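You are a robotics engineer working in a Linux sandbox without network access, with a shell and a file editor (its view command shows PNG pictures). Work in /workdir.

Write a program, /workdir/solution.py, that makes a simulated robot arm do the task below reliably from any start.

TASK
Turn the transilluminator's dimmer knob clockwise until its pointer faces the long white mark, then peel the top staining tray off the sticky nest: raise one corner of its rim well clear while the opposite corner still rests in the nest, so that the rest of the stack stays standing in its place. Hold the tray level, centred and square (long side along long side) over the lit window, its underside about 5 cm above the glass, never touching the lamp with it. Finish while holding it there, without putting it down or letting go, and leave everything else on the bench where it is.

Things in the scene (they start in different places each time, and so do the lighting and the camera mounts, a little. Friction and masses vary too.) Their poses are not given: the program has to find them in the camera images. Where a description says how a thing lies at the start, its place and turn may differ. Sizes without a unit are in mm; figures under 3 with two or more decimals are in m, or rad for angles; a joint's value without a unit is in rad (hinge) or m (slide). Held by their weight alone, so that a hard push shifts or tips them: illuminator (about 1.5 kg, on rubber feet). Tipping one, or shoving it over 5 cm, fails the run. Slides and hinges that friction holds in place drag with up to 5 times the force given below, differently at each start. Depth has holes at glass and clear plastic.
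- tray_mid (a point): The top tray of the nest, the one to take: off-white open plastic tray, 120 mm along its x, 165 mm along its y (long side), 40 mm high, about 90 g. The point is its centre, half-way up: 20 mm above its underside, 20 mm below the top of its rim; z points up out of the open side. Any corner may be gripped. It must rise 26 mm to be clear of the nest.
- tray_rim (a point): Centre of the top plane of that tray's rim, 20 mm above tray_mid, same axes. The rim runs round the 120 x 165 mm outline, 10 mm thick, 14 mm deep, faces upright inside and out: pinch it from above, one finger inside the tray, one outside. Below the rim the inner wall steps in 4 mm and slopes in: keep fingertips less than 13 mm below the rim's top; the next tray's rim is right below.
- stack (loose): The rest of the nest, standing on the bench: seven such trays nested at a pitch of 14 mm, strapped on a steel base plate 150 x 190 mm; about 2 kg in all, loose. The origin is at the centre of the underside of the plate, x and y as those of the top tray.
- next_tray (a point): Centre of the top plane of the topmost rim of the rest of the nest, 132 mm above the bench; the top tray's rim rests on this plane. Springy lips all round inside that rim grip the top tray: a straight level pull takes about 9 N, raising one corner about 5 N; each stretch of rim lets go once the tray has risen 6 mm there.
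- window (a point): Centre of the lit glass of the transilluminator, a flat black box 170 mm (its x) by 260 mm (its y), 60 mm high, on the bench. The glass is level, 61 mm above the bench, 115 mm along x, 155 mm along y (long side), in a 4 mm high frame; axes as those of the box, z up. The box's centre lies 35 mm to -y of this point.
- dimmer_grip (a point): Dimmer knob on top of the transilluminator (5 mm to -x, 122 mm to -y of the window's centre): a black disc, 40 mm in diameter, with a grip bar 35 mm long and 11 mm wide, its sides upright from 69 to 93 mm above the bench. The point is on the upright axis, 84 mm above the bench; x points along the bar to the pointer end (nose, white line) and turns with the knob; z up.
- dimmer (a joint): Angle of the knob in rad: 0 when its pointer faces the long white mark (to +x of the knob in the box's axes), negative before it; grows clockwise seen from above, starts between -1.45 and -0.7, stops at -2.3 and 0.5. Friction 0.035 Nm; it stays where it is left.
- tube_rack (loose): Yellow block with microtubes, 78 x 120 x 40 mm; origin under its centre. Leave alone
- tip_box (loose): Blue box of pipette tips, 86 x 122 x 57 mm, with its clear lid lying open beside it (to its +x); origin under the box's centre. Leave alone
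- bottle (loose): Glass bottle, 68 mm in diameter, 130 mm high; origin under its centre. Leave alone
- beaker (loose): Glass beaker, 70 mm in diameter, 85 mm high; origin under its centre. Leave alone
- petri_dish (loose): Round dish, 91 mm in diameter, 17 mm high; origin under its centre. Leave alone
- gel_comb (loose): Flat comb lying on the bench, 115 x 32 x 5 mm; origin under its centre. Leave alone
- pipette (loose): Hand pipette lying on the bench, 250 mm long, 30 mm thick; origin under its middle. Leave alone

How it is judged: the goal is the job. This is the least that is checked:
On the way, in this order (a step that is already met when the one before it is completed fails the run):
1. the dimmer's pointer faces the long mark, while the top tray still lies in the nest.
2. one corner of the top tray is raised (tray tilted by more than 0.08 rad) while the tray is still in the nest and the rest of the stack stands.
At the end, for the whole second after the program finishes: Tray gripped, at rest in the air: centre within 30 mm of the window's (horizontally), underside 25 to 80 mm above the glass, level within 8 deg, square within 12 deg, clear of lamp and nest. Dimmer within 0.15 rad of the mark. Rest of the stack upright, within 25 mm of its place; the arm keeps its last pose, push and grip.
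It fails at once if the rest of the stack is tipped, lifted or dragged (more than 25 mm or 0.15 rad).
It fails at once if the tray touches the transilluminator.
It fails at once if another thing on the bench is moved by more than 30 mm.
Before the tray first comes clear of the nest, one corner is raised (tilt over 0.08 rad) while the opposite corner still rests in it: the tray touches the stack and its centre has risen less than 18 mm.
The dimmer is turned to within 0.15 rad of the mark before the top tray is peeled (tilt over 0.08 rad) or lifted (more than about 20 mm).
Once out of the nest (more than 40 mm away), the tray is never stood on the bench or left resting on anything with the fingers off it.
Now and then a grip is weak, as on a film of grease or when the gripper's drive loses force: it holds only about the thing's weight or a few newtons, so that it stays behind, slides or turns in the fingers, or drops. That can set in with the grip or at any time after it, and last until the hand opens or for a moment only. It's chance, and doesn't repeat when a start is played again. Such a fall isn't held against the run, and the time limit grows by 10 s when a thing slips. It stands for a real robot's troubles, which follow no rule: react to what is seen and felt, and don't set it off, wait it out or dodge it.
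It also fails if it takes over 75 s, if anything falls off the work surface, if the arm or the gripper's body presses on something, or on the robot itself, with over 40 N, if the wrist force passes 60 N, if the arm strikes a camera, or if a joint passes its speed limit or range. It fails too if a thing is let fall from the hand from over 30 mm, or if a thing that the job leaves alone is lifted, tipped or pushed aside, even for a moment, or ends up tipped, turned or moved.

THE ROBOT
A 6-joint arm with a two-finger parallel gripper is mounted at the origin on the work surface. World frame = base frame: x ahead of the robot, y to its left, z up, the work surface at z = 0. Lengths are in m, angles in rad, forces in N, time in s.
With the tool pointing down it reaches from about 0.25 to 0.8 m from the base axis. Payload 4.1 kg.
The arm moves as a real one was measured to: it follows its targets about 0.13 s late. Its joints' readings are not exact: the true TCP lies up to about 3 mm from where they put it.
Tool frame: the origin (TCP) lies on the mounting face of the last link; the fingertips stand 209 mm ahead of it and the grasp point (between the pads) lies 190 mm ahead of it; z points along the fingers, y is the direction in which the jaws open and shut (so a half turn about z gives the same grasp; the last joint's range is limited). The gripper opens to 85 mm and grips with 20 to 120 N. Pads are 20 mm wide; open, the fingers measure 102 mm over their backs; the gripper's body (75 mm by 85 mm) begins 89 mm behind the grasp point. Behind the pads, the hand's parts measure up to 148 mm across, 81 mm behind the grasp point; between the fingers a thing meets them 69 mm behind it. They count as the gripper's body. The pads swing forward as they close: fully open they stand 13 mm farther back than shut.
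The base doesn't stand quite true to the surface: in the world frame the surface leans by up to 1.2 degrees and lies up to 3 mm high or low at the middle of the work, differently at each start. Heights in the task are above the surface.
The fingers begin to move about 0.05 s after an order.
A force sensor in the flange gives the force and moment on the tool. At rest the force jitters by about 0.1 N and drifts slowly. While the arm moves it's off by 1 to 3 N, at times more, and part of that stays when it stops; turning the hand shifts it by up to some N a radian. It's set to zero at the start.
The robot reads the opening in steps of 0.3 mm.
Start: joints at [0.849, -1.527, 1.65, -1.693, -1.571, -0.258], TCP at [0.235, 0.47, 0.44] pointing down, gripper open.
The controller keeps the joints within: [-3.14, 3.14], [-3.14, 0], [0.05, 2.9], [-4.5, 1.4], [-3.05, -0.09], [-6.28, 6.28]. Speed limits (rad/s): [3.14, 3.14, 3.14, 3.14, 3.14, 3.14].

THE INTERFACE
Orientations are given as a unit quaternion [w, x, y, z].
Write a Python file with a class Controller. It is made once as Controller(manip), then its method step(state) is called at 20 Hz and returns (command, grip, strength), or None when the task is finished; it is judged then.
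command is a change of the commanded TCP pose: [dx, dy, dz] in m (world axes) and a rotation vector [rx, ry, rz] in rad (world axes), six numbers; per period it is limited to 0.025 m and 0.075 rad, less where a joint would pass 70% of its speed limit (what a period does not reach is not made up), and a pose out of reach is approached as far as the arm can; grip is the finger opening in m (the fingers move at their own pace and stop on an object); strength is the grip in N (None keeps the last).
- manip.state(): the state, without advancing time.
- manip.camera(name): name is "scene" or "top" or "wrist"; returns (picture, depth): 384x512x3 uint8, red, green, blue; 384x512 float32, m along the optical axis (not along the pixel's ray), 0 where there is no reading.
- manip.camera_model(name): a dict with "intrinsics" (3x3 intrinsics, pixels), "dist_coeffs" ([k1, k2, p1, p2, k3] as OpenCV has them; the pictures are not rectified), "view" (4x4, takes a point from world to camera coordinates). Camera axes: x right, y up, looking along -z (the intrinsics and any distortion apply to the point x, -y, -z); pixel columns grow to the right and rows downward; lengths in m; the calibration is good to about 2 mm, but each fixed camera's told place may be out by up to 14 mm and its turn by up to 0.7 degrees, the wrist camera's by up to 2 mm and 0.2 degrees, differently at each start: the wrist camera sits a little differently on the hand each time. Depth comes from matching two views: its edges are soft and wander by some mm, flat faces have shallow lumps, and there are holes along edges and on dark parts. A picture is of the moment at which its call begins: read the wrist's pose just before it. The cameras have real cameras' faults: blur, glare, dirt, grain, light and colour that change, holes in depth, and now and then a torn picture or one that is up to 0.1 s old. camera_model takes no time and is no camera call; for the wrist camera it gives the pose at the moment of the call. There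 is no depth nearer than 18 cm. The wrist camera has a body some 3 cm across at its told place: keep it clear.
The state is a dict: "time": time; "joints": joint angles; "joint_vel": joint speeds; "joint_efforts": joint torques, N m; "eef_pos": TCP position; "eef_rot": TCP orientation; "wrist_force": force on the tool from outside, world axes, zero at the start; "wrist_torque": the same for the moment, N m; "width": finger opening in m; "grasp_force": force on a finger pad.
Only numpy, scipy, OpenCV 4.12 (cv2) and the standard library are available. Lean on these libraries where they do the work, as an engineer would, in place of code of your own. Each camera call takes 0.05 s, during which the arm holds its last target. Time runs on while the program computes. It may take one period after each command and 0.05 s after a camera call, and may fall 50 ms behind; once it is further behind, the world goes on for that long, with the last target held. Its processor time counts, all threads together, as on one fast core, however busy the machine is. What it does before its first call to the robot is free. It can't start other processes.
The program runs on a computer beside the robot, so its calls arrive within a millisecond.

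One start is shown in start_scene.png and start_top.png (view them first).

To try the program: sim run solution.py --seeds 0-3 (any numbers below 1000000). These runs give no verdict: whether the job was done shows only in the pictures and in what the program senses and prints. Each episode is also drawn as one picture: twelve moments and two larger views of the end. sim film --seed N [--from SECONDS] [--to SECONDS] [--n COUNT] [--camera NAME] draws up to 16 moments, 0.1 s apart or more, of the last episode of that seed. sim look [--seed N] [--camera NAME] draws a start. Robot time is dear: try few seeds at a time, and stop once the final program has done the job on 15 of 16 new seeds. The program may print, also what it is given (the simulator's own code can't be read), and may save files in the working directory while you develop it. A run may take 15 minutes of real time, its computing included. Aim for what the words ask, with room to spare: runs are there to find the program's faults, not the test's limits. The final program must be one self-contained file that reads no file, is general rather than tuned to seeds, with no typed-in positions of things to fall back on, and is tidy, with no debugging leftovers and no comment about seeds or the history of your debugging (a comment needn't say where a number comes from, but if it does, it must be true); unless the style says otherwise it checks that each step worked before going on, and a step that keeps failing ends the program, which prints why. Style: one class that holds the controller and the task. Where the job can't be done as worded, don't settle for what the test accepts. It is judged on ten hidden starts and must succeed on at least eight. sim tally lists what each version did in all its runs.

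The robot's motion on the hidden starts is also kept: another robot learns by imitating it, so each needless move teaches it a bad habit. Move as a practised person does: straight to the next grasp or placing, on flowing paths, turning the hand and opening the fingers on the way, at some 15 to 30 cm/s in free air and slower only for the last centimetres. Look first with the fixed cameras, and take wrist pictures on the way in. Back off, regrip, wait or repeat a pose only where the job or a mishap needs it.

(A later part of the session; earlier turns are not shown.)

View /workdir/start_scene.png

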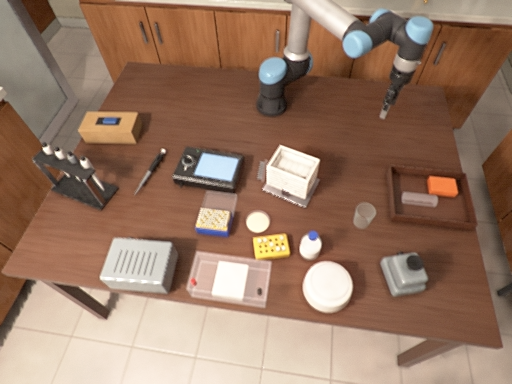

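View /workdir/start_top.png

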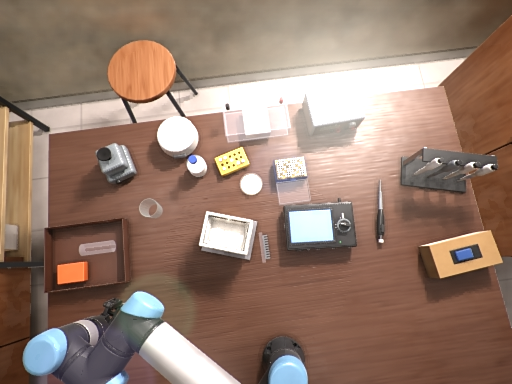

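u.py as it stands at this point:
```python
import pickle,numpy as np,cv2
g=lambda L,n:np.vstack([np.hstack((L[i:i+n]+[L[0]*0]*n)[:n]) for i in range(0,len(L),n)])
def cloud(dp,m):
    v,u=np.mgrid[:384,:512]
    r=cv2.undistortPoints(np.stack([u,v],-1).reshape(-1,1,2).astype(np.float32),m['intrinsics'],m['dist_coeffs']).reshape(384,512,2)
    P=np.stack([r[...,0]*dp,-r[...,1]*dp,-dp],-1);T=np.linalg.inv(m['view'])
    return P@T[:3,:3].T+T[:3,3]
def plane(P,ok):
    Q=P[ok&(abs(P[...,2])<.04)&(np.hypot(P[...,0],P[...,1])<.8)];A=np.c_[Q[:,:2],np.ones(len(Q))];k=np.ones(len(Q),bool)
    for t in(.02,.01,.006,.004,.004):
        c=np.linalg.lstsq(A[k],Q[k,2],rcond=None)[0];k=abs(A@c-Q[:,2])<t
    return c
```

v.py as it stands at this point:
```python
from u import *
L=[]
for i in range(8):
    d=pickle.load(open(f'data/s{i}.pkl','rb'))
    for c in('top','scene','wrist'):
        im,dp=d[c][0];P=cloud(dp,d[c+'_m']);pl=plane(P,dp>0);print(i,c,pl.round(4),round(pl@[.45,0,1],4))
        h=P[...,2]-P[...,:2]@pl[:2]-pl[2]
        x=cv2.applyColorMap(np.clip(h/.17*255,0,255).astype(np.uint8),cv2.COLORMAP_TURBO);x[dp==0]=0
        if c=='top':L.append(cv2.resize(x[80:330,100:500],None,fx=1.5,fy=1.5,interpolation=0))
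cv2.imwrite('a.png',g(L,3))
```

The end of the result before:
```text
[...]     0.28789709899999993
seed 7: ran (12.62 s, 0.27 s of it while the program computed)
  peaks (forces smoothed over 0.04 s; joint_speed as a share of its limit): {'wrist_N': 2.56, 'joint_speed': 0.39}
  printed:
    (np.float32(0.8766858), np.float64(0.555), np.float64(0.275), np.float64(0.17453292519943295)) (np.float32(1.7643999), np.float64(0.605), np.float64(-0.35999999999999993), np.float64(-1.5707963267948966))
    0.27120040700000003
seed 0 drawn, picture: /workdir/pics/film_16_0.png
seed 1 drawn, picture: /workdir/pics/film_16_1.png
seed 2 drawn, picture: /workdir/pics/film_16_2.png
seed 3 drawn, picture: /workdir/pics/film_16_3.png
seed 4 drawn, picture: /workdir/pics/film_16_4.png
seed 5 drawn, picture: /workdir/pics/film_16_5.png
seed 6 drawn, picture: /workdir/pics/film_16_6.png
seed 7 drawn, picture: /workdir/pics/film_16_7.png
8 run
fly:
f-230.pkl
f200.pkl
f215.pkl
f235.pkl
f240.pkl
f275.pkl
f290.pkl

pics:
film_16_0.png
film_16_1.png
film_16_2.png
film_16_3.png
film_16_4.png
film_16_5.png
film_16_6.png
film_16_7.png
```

```bash
cd /workdir; cat > v.py <<'E'
from u import *
import glob
F=sorted(glob.glob('fly/*'));K=[];T=[]
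for f in F:
    log,pics,info=pickle.load(open(f,'rb'))
    if f==F[1]:
        cv2.imwrite('c.png',g([cv2.putText(cv2.resize(p[1][...,::-1],(384,288)),p[0],(5,20),0,.7,(0,255,0),2) for p in pics],5))
    K.append([p for p in pics if p[0]=='k3'][-1][1][...,::-1]);T.append([p for p in pics if p[0]=='t2'][0][1][...,::-1])
cv2.imwrite('a.png',g(K,4));cv2.imwrite('b.png',g(T,4))
E
python3 v.py
```

View /workdir/a.png

View /workdir/b.png

View /workdir/c.png

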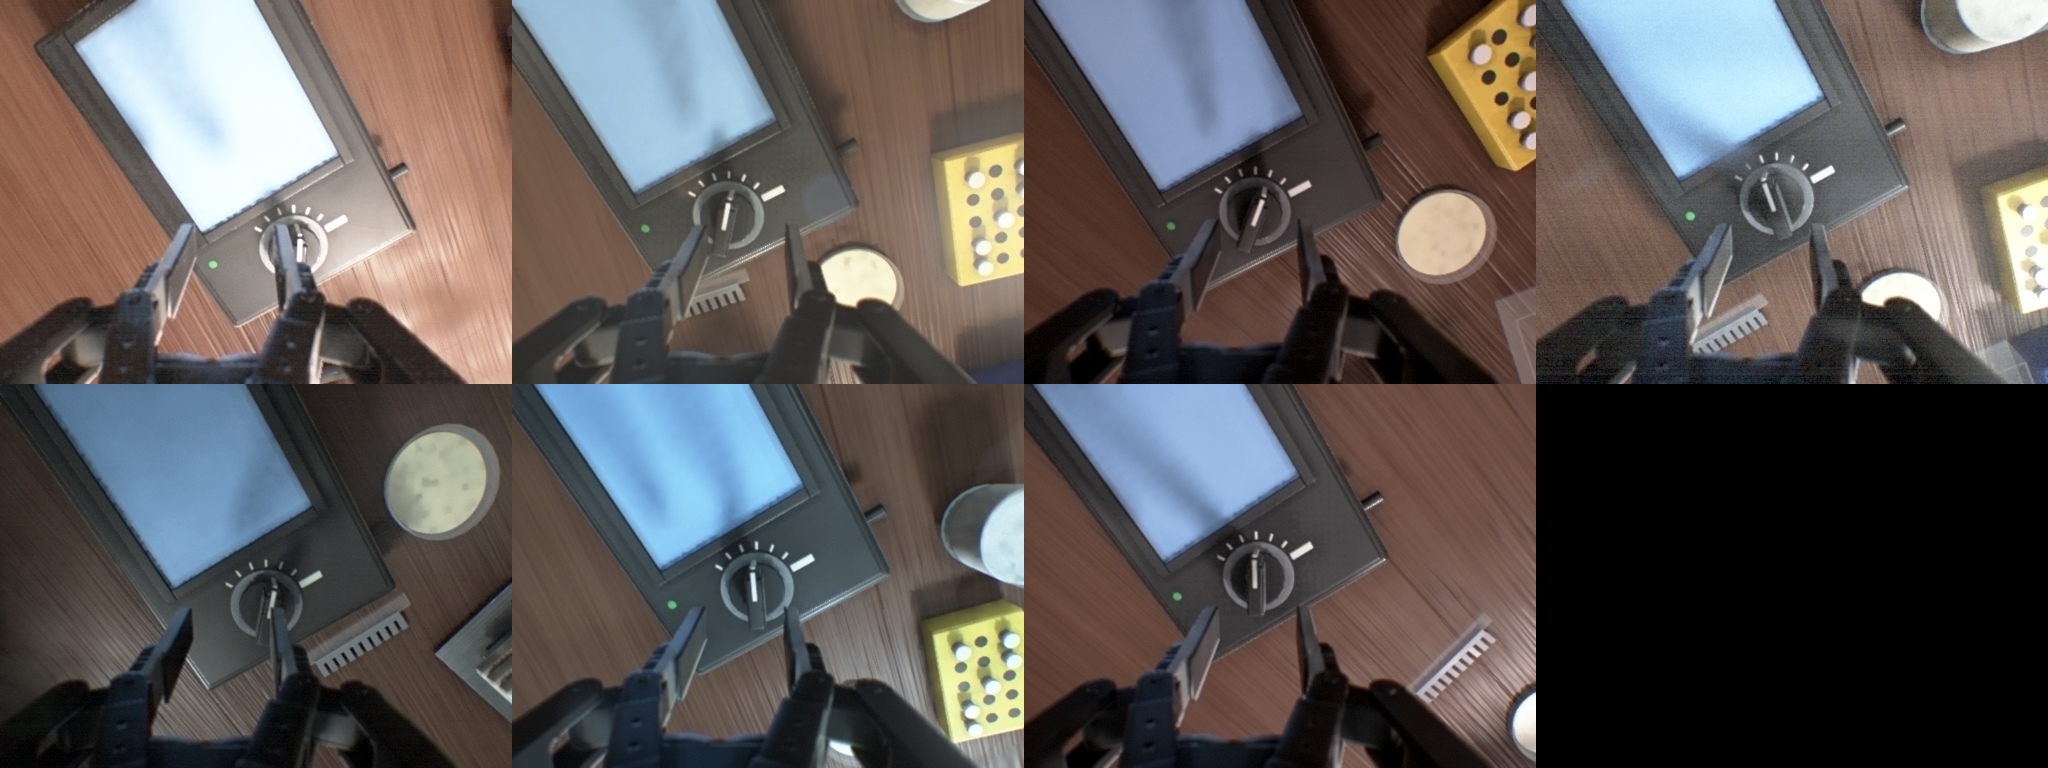

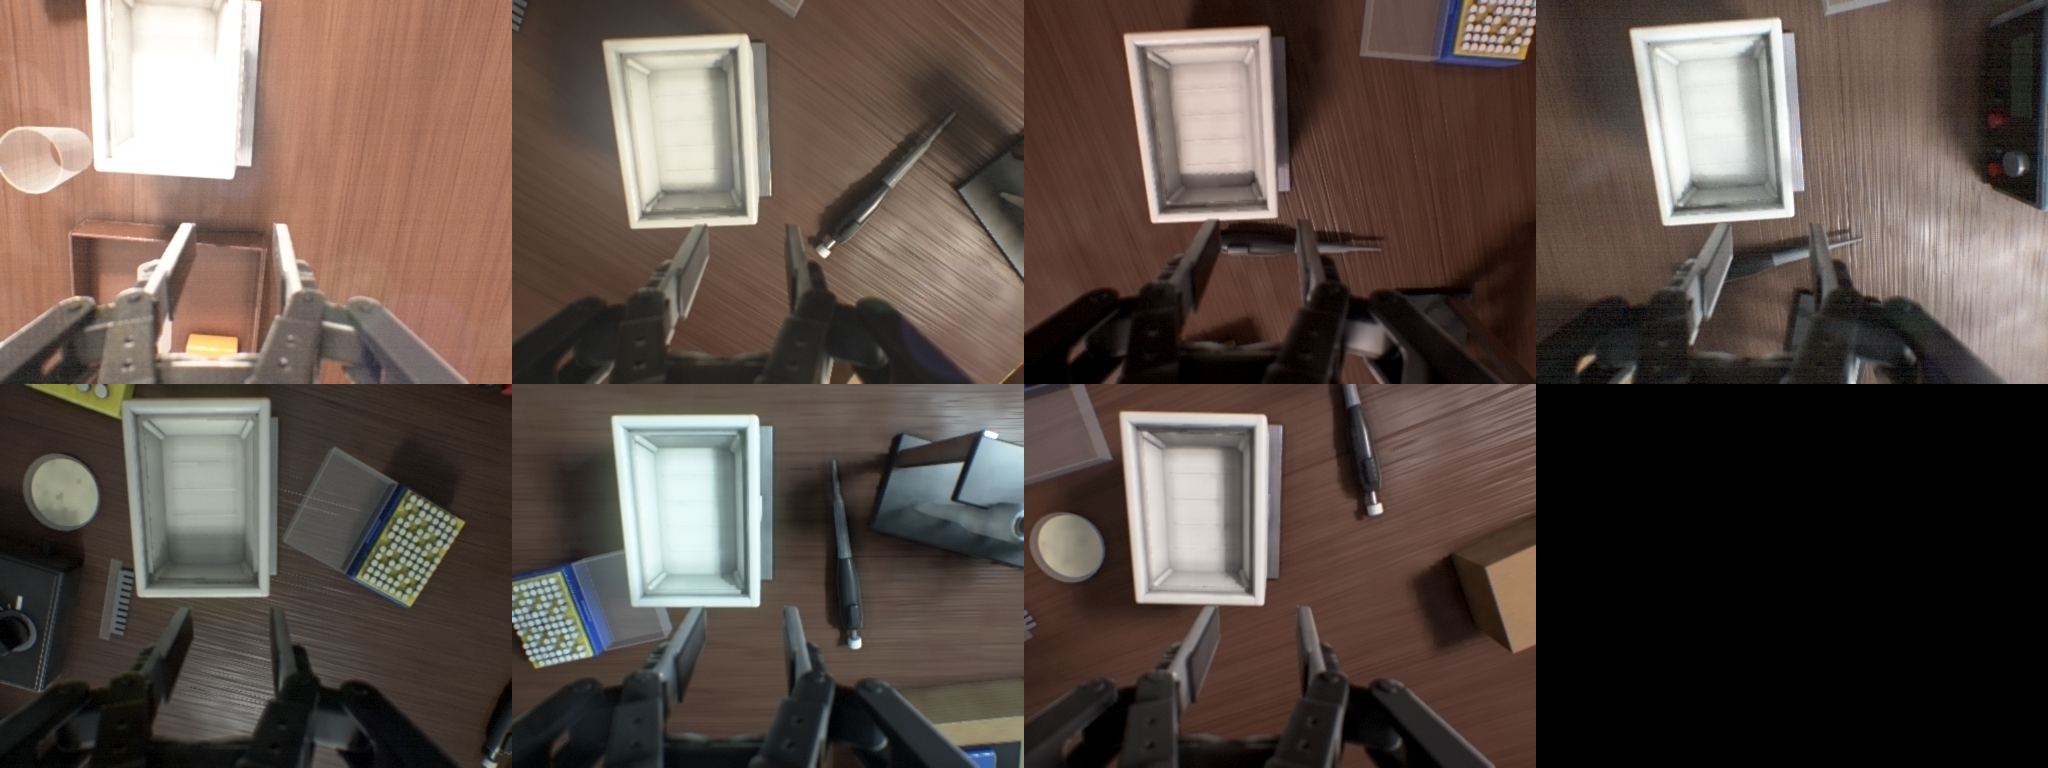

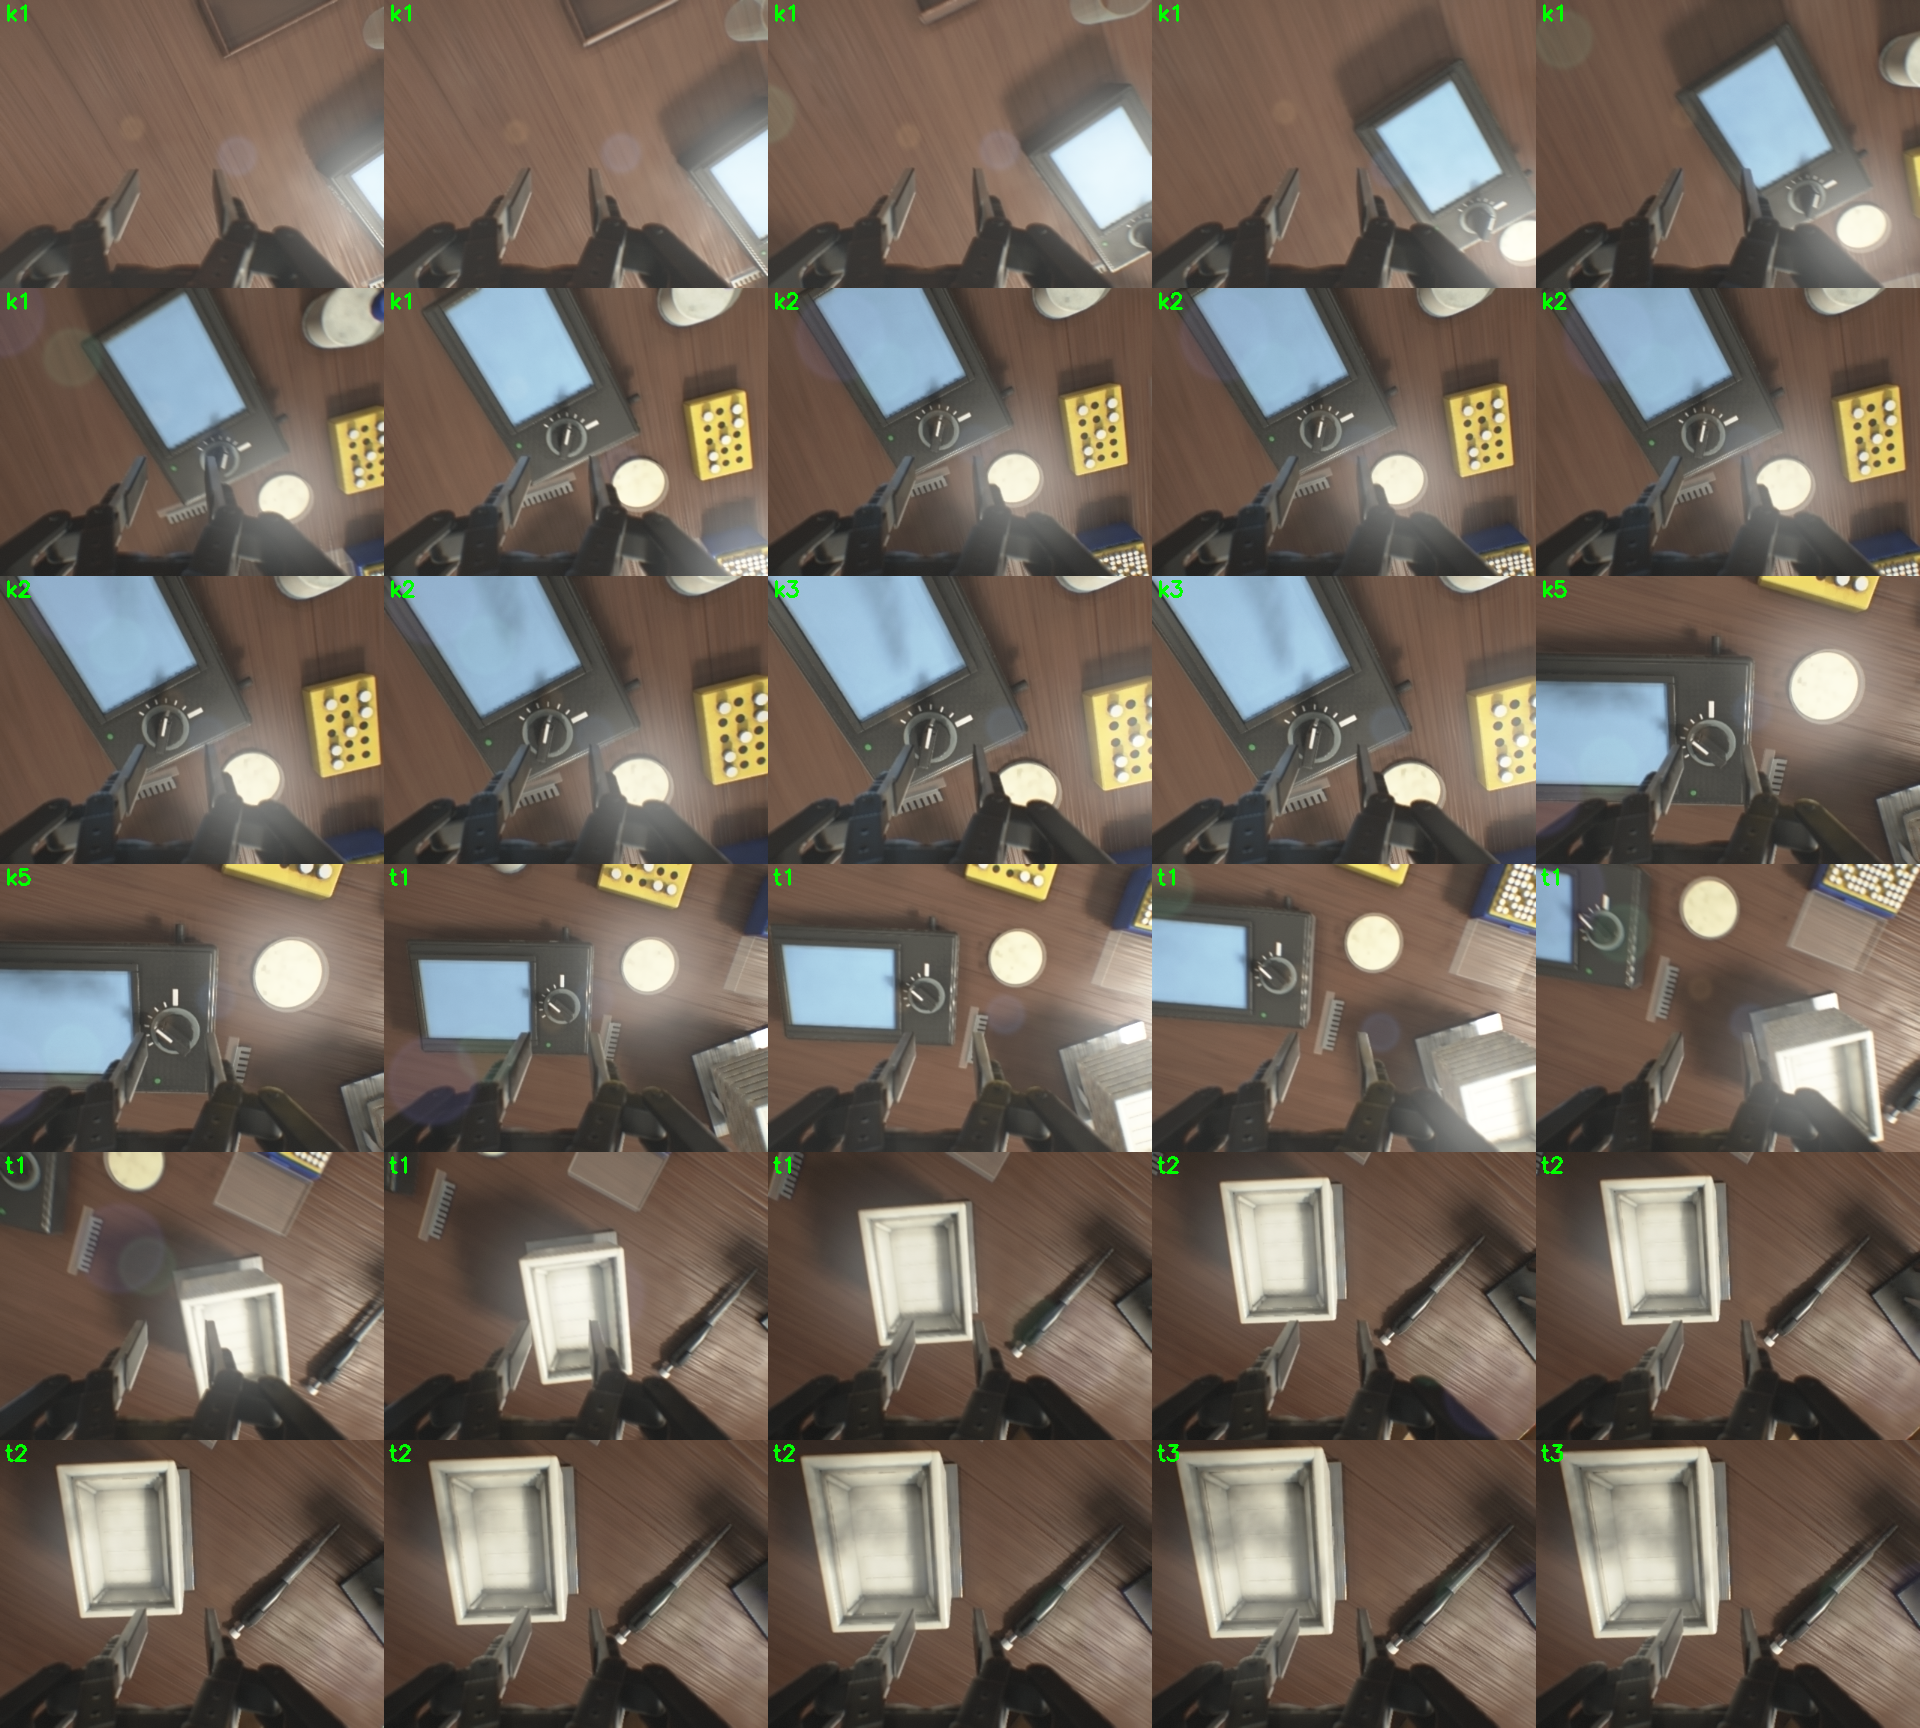

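```bash
cd /workdir; cat > v.py <<'E'
from u import *
import glob
from scipy.spatial.transform import Rotation as Rot
np.set_printoptions(precision=4,suppress=True,linewidth=170)
F=sorted(glob.glob('fly/*'));K=[];T=[]
for f in F:
    log,pics,info=pickle.load(open(f,'rb'))
    st,p,q=log[-1];print(f,'end err',st['eef_pos']-p,(Rot.from_quat(st['eef_rot'],scalar_first=True)*Rot.from_quat(q).inv()).as_rotvec(),'F',st['wrist_force'],st['wrist_torque'],st['width'])
    if f==F[0]:
        for st,p,q in log[30:85:2]:print(round(st['time'],2),(st['eef_pos']-p)*1000,p[2].round(4),st['wrist_force'],st['wrist_torque'])
    for tag in('k1','k3','t2','t3'):
        _,im,dp,m,st=[p for p in pics if p[0]==tag][0 if tag=='t2' else -1]
        P=cloud(dp,m);pl=plane(P,dp>0);h=P[...,2]-P[...,:2]@pl[:2]-pl[2]
        c=info['lamp' if tag[0]=='k' else 'nest'];near=(np.hypot(P[...,0]-c[0],P[...,1]-c[1])<.025)&(dp>0)
        print('  ',tag,pl,round(pl@[.5,0,1],4),np.median(h[near]).round(4),np.median(P[near][:,2]).round(4))
        x=cv2.applyColorMap(np.clip((h-(.05 if tag[0]=='k' else .1))/.055*255,0,255).astype(np.uint8),cv2.COLORMAP_TURBO);x[dp==0]=0
        if f in F[:3]:K.append(x)
cv2.imwrite('a.png',g(K,4))
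E
python3 v.py
```

View /workdir/a.png

```text
fly/f-230.pkl end err [-0.0227  0.0486  0.0025] [-0. -0. -0.] F [  0.9761 -11.1413   0.1535] [-0.3791 -0.0345 -0.095 ] 0.044891999999999994
2.08 [-49.6474 108.3418   5.5057] 0.4083 [-0.7198  0.3051 -0.3816] [-0.0122  0.0503  0.007 ]
2.17 [-54.0608 117.6537   6.3082] 0.4062 [-2.0954  1.6653 -0.1224] [ 0.1479  0.0868 -0.0017]
2.27 [-52.329  114.3405   6.3459] 0.4043 [-0.1541  1.0718  0.3073] [-0.0038  0.0203 -0.0155]
2.42 [-42.7275  92.4647   4.6924] 0.4027 [-0.5182 -0.0893 -0.8526] [-0.1024  0.0217  0.007 ]
2.52 [-42.7902  92.4912   4.872 ] 0.4014 [-1.5612  0.5711  0.0905] [0.0572 0.0269 0.0007]
2.62 [-38.5116  83.2036   4.4566] 0.4005 [-0.2794 -0.677  -0.5505] [-0.0994 -0.001  -0.0043]
2.77 [-29.7126  63.564    3.0163] 0.4001 [-0.2186  0.1239 -1.1286] [-0.0874 -0.0086 -0.0005]
2.88 [-25.8617  55.3157   3.554 ] 0.3991 [ 0.0236 -0.1474 -0.5139] [-0.0641 -0.0296 -0.0071]
2.98 [-23.4854  50.106    9.5217] 0.3926 [-0.3544  0.2005  0.145 ] [-0.0455 -0.0121 -0.0084]
3.12 [-22.7747  48.668   16.6891] 0.3814 [-0.3794  0.2413  0.2092] [-0.0039  0.0199 -0.0071]
3.27 [-22.6955  48.5521  19.4776] 0.3675 [-0.6821  0.5255  0.4156] [0.0195 0.0583 0.0033]
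3.38 [-22.6336  48.515   25.421 ] 0.3525 [-0.7021 -0.077   0.6284] [ 0.0138  0.0135 -0.0031]
3.52 [-22.6371  48.5082  23.4265] 0.3386 [-0.0141  0.4479  0.426 ] [0.0281 0.0201 0.0114]
3.67 [-22.6808  48.5317  17.5354] 0.3274 [-1.1269  0.6245 -0.348 ] [0.0314 0.0415 0.0066]
3.77 [-22.6474  48.5159  15.4021] 0.3209 [-0.3787 -0.3922  0.5251] [-0.0139  0.0093  0.0007]
3.92 [-22.6927  48.5407   6.2379] 0.32 [-1.0159  0.6006 -0.1644] [0.0054 0.0367 0.0042]
4.03 [-22.6988  48.5546   3.3267] 0.32 [-0.607   0.8928 -0.0667] [ 0.0133  0.0307 -0.002 ]
4.12 [-22.6974  48.5536   2.5854] 0.32 [-0.4665  0.3847  0.2052] [0.0178 0.023  0.0075]
4.28 [-22.6955  48.5521   2.4578] 0.32 [-0.2395  0.6205  0.3178] [0.0194 0.03   0.0055]
4.38 [-22.6977  48.5538   2.4589] 0.32 [-0.1969  0.5637  0.2106] [ 0.0162  0.0102 -0.0025]
4.53 [-22.6975  48.5536   2.3605] 0.3201 [-0.4135  0.838   0.1629] [ 0.0183  0.0327 -0.0089]
4.62 [-22.6992  48.5549   1.7375] 0.3207 [-0.6317  0.3005  0.0781] [0.0145 0.0307 0.0025]
4.72 [-22.7064  48.5604   0.8612] 0.3219 [-0.3209  0.4212  0.008 ] [-0.0041  0.0332 -0.0013]
4.83 [-22.6995  48.5551   0.0837] 0.3236 [-0.022   0.1988 -0.5689] [ 0.001   0.0047 -0.0103]
4.92 [-22.698   48.554   -0.5438] 0.3255 [ 0.4966  0.4548 -0.3704] [ 0.0252 -0.0265 -0.0032]
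5.03 [-22.6973  48.5535  -0.9891] 0.3277 [ 0.9272 -0.2509 -0.3784] [-0.0131 -0.0314 -0.0037]
5.12 [-22.6968  48.5531  -1.2501] 0.33 [ 0.5835 -0.587  -1.1016] [-0.0117 -0.0593 -0.0029]
5.22 [-22.6951  48.5519  -1.3249] 0.3323 [ 2.8137 -1.0977 -0.4881] [-0.0342 -0.0738 -0.0133]
   k1 [-0.0044  0.0093  0.0041] 0.0019 0.0613 0.0607
   k3 [-0.0043  0.0086  0.0041] 0.0019 0.0613 0.0608
   t2 [ 0.0062  0.0128 -0.0006] 0.0025 0.1085 0.1152
   t3 [ 0.007   0.0136 -0.001 ] 0.0025 0.1085 0.1154
fly/f200.pkl end err [ 0. -0. -0.] [ 0. -0. -0.] F [-0.0877 -1.4154  0.1578] [ 0.004   0.0069 -0.0162] 0.044891999999999994
   k1 [ 0.0057  0.0106 -0.0044] -0.0016 0.0612 0.0619
   k3 [ 0.0056  0.0102 -0.0043] -0.0015 0.0612 0.0619
   t2 [ 0.0027  0.01   -0.0045] -0.0032 0.1087 0.1029
   t3 [ 0.0026  0.0099 -0.0045] -0.0032 0.1087 0.1029
fly/f215.pkl end err [ 0.  0. -0.] [ 0. -0. -0.] F [-0.0658 -0.5011  0.7181] [-0.0248  0.0463  0.019 ] 0.044891999999999994
   k1 [ 0.0008  0.0144 -0.0014] -0.001 0.061 0.0631
   k3 [ 0.0007  0.0144 -0.0016] -0.0012 0.061 0.0629
   t2 [-0.0021  0.0148 -0.0011] -0.0021 0.1084 0.1025
   t3 [-0.0021  0.0147 -0.0011] -0.0021 0.1083 0.1025
fly/f235.pkl end err [ 0. -0.  0.] [ 0.  0. -0.] F [-1.9492  0.0716  0.4702] [-0.0069  0.0527 -0.0452] 0.044891999999999994
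   k1 [-0.0149 -0.0005  0.0127] 0.0053 0.0612 0.0659
   k3 [-0.0151 -0.0008  0.0129] 0.0054 0.0612 0.066
   t2 [-0.017  -0.0004  0.0118] 0.0034 0.1088 0.1119
   t3 [-0.017  -0.0003  0.012 ] 0.0035 0.1088 0.112
fly/f240.pkl end err [0. 0. 0.] [-0. -0.  0.] F [-2.6408 -0.3862  0.2354] [-0.0022  0.0135 -0.0061] 0.044891999999999994
   k1 [-0.0168 -0.0044  0.0096] 0.0012 0.0613 0.0628
   k3 [-0.0171 -0.0048  0.01  ] 0.0015 0.0614 0.0631
   t2 [-0.0181 -0.0036  0.0093] 0.0003 0.109 0.1074
   t3 [-0.0181 -0.0034  0.0097] 0.0006 0.109 0.1077
fly/f275.pkl end err [ 0. -0.  0.] [ 0. -0.  0.] F [ 0.1109 -1.9464  0.4163] [-0.0383 -0.0059 -0.0118] 0.044891999999999994
   k1 [ 0.0103  0.0115 -0.0034] 0.0018 0.0609 0.0664
   k3 [ 0.0105  0.0115 -0.003 ] 0.0023 0.0609 0.0669
   t2 [ 0.0056  0.0125 -0.0021] 0.0007 0.1082 0.1051
   t3 [ 0.0058  0.0125 -0.0024] 0.0005 0.1082 0.1047
fly/f290.pkl end err [ 0. -0.  0.] [ 0. -0. -0.] F [ 0.0431 -1.7221  0.0068] [-0.0323  0.0133 -0.0054] 0.044891999999999994
   k1 [ 0.0193  0.0033 -0.0145] -0.0049 0.0612 0.056
   k3 [ 0.019   0.0031 -0.0133] -0.0038 0.0612 0.0571
   t2 [ 0.0177  0.005  -0.0141] -0.0052 0.1088 0.1018
   t3 [ 0.0177  0.005  -0.0137] -0.0049 0.1088 0.1021
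```

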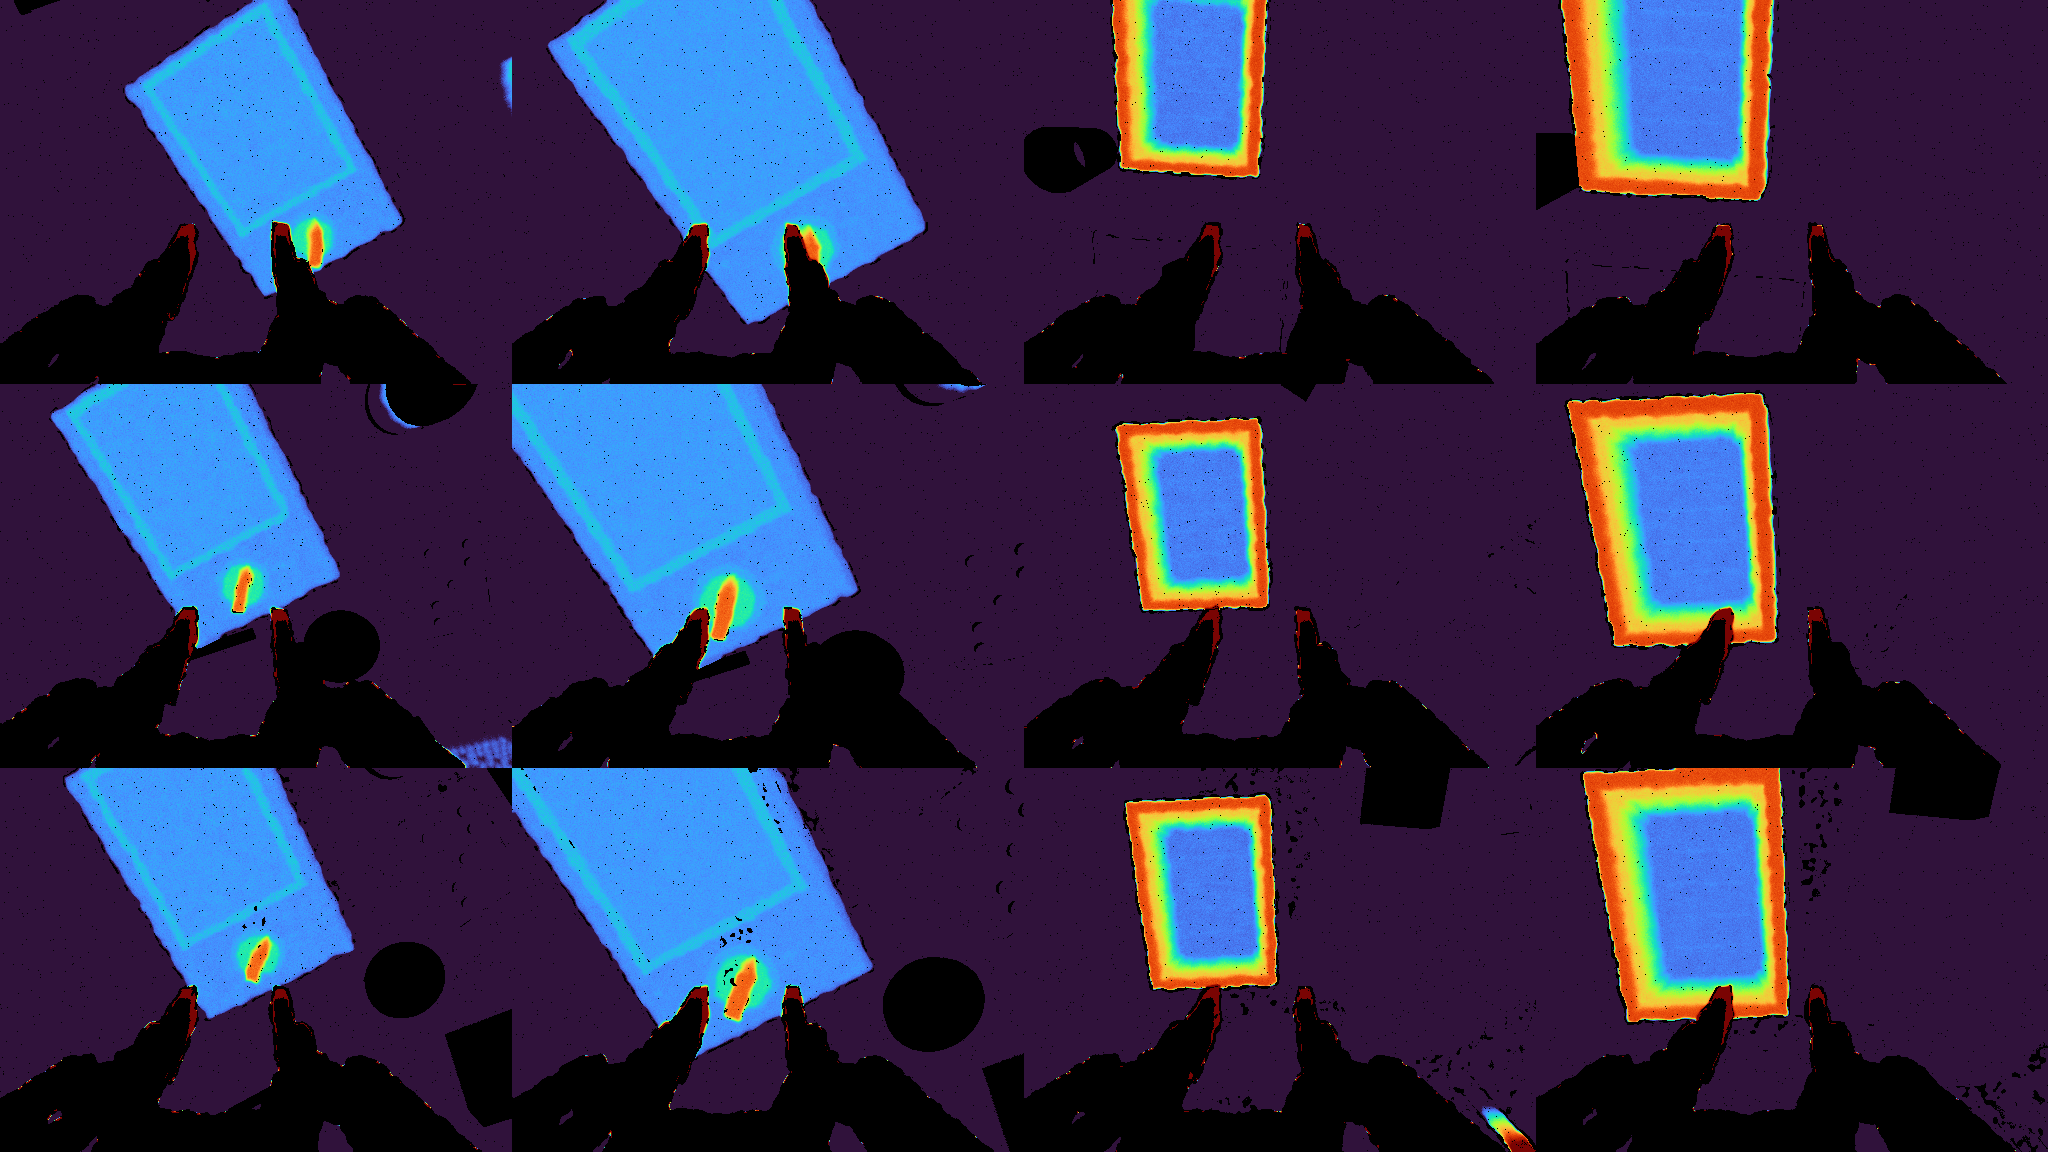

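```bash
cd /workdir; cat > v.py <<'E'
from u import *
import glob
from scipy.spatial.transform import Rotation as Rot
np.set_printoptions(precision=4,suppress=True,linewidth=170)
F=sorted(glob.glob('fly/*'))[1:];K=[];prof=np.full((500,1400,3),255,np.uint8)
def level(pl):
    n=np.r_[-pl[:2],1];n/=np.linalg.norm(n);return Rot.from_rotvec(np.cross([0,0,1],n))
for f in F:
    log,pics,info=pickle.load(open(f,'rb'))
    _,im,dp,m,st=[p for p in pics if p[0]=='t2'][2]
    P=cloud(dp,m);pl=plane(P,dp>0);Q=level(pl).inv().apply(P[dp>0]-[0,0,pl[2]])
    c=info['nest'];Q=Q[(np.hypot(Q[:,0]-c[0],Q[:,1]-c[1])<.14)&(Q[:,2]>.09)&(Q[:,2]<.16)]
    (cx,cy),(w,h),a=cv2.minAreaRect((Q[Q[:,2]>.144,:2]*1000).astype(np.float32));print(w,h,np.median(Q[Q[:,2]>.143,2]))
    a+=90*(w>h);q=Rot.from_euler('z',a,degrees=True).inv().apply(Q*1000-[cx,cy,146])
    for k,(d,o) in enumerate(((abs(q[:,0])-60,abs(q[:,1])<45),(abs(q[:,1])-82.5,abs(q[:,0])<25))):
        for x,z in zip(d[o][::3],q[o,2][::3]):cv2.circle(prof,(int(600+k*700+x*10),int(50-z*10)),0,(0,0,0))
    # lamp
    _,im,dp,m,st=[p for p in pics if p[0]=='k2'][1]
    P=cloud(dp,m);pl=plane(P,dp>0);Q=level(pl).inv().apply(P[dp>0]-[0,0,pl[2]]);C=im[dp>0]
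    k=(abs(Q[:,2]-.061)<.0025)&(C[:,2]>.7*np.percentile(C[abs(Q[:,2]-.061)<.0025,2],90))
    M=np.zeros(dp.shape,np.uint8);M[dp>0]=k;M=cv2.morphologyEx(cv2.morphologyEx(M,cv2.MORPH_CLOSE,np.ones((3,3))),cv2.MORPH_OPEN,np.ones((7,7)))
    (cx,cy),(w,h),a=cv2.minAreaRect((Q[(M[dp>0]>0)&k,:2]*1000).astype(np.float32));print('  win',w,h)
    a=(a+45)%90-45;Rz=Rot.from_euler('z',a,degrees=True);q=Rz.inv().apply(Q*1000-[cx,cy,0])
    w_=q[(M[dp>0]>0)&k];q[:,1]-=w_[:,1].min()+77.5
    from scipy.interpolate import griddata
    gx,gy=np.mgrid[100:-100:-.5,110:-180:-.5];s=q[:,2]>50
    H=griddata(q[s,:2],q[s,2],(gx,gy),'nearest')
    x=cv2.applyColorMap(np.clip(np.where(H<72,(H-56)/16*200,200+(H-72)*2.5),0,255).astype(np.uint8),cv2.COLORMAP_TURBO);cv2.circle(x,(464,210),2,(255,255,255),-1);K.append(x)
    print('  x',[round(np.median(H[(abs(abs(gx)-d)<.6)&(abs(gy)<60)]),1) for d in range(52,76,1)])
    print('  y',[round(np.median(H[(abs(-gy-d)<.6)&(abs(gx)<50)]),1) for d in range(72,96,1)])
    b=q[(q[:,2]>88)&(q[:,2]<100)&(np.hypot(q[:,0]+5,q[:,1]+122)<40)];print('  bar',b.mean(0),cv2.minAreaRect(b[:,:2].astype(np.float32)))
for k in(0,700):
    for x in range(-50,10,10):cv2.line(prof,(600+k+x*10,0),(600+k+x*10,500),(0,0,255))
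for z in range(0,50,10):cv2.line(prof,(0,50+z*10),(1400,50+z*10),(0,0,255))
cv2.imwrite('a.png',g(K,3));cv2.imwrite('b.png',prof)
E
python3 v.py | sed 's/np.float64//g'
```

View /workdir/a.png

View /workdir/b.png

```text
179.20907592773438 154.58795166015625 0.14550262575245518
  win 114.188720703125 152.4882354736328
  x [(61.1), (61.1), (61.1), (61.1), (61.3), (62.0), (63.0), (63.7), (64.1), (64.1), (64.1), (64.0), (63.7), (63.0), (62.2), (61.5), (60.9), (60.6), (60.6), (60.5), (60.5), (60.5), (60.4), (60.3)]
  y [(61.2), (61.2), (61.2), (61.1), (61.2), (61.3), (61.7), (62.5), (63.4), (64.0), (64.3), (64.4), (64.4), (64.1), (63.4), (62.5), (61.3), (60.7), (60.5), (60.5), (60.4), (60.5), (60.4), (60.5)]
  bar [  -3.4463 -122.1967   92.4844] ((-11.250406265258789, -126.42778015136719), (54.99480438232422, 19.339433670043945), 27.439529418945312)
195.4274139404297 139.9884490966797 0.1451324932152947
  win 152.16506958007812 113.41586303710938
  x [(60.9), (60.8), (60.9), (60.9), (61.3), (62.1), (63.1), (63.8), (64.0), (64.1), (64.1), (63.9), (63.5), (62.9), (62.1), (61.3), (60.7), (60.4), (60.4), (60.3), (60.3), (60.2), (60.2), (60.1)]
  y [(60.9), (61.0), (61.0), (61.0), (61.1), (61.2), (61.8), (62.7), (63.4), (63.9), (64.0), (64.0), (63.9), (63.6), (62.9), (61.7), (60.8), (60.3), (60.2), (60.1), (60.1), (60.2), (60.1), (60.1)]
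  bar [  -3.3675 -121.7287   92.259 ] ((-13.551895141601562, -125.7616195678711), (57.41582489013672, 21.48932647705078), 16.051393508911133)
140.40679931640625 197.89871215820312 0.14561250416561253
  win 114.52790832519531 151.66629028320312
  x [(61.0), (61.0), (61.1), (61.2), (61.3), (61.9), (62.9), (63.7), (64.0), (64.2), (64.2), (64.0), (63.7), (63.0), (62.1), (61.3), (60.8), (60.6), (60.4), (60.4), (60.3), (60.3), (60.4), (60.4)]
  y [(61.2), (61.2), (61.3), (61.3), (61.4), (61.7), (62.6), (63.6), (64.1), (64.4), (64.5), (64.4), (64.0), (63.4), (62.3), (61.2), (60.6), (60.3), (60.3), (60.4), (60.5), (60.4), (60.5), (60.5)]
  bar [  -4.0332 -121.541    92.3558] ((-4.61688756942749, -120.8681411743164), (38.50510787963867, 10.390107154846191), 77.09608459472656)
167.75889587402344 117.67993927001953 0.14583714353535274
  win 152.03761291503906 112.81922149658203
  x [(61.1), (61.1), (61.1), (61.3), (61.4), (61.9), (62.9), (63.8), (64.3), (64.5), (64.4), (64.3), (63.9), (63.3), (62.5), (61.5), (61.0), (60.7), (60.5), (60.4), (60.4), (60.4), (60.4), (60.3)]
  y [(61.2), (61.2), (61.2), (61.2), (61.2), (61.9), (63.1), (63.9), (64.2), (64.3), (64.4), (64.3), (63.9), (63.2), (61.9), (61.1), (60.7), (60.5), (60.4), (60.4), (60.5), (60.5), (60.5), (60.6)]
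  bar [  -4.8897 -121.1802   92.5096] ((-6.652450084686279, -125.15219116210938), (43.453102111816406, 21.38632583618164), 76.413330078125)
180.8247528076172 140.61354064941406 0.14503092770650544
  win 133.4733428955078 346.3929748535156
  x [(56.1), (56.2), (56.3), (56.3), (56.1), (56.1), (56.1), (56.1), (56.1), (56.2), (57.0), (56.7), (56.7), (56.7), (56.2), (56.2), (56.3), (56.3), (56.3), (56.2), (55.5), (55.6), (55.8), (55.7)]
  y [(60.5), (60.7), (60.8), (60.8), (60.9), (61.0), (61.0), (61.0), (61.0), (60.8), (60.9), (60.8), (60.8), (60.9), (60.9), (61.1), (61.1), (61.2), (60.9), (61.1), (61.1), (61.1), (61.2), (61.1)]
  bar [ -29.7656 -100.9182   92.1559] ((-24.314434051513672, -119.4216537475586), (13.198697090148926, 61.00967788696289), 15.597582817077637)
117.71269226074219 161.88172912597656 0.14575048260693638
  win 153.46128845214844 114.1441421508789
  x [(61.1), (61.1), (61.0), (61.1), (61.4), (61.8), (62.9), (63.8), (64.2), (64.3), (64.2), (64.1), (63.8), (63.1), (62.2), (61.3), (60.8), (60.5), (60.4), (60.3), (60.3), (60.3), (60.3), (60.2)]
  y [(61.3), (61.2), (61.2), (61.2), (61.3), (61.6), (62.1), (62.9), (63.7), (64.1), (64.2), (64.2), (64.1), (63.9), (62.9), (61.9), (61.0), (60.6), (60.5), (60.5), (60.5), (60.4), (60.4), (60.4)]
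  bar [  -3.6331 -121.6082   92.5682] ((-4.295560836791992, -121.50711059570312), (37.16346740722656, 10.412849426269531), 56.946205139160156)
```

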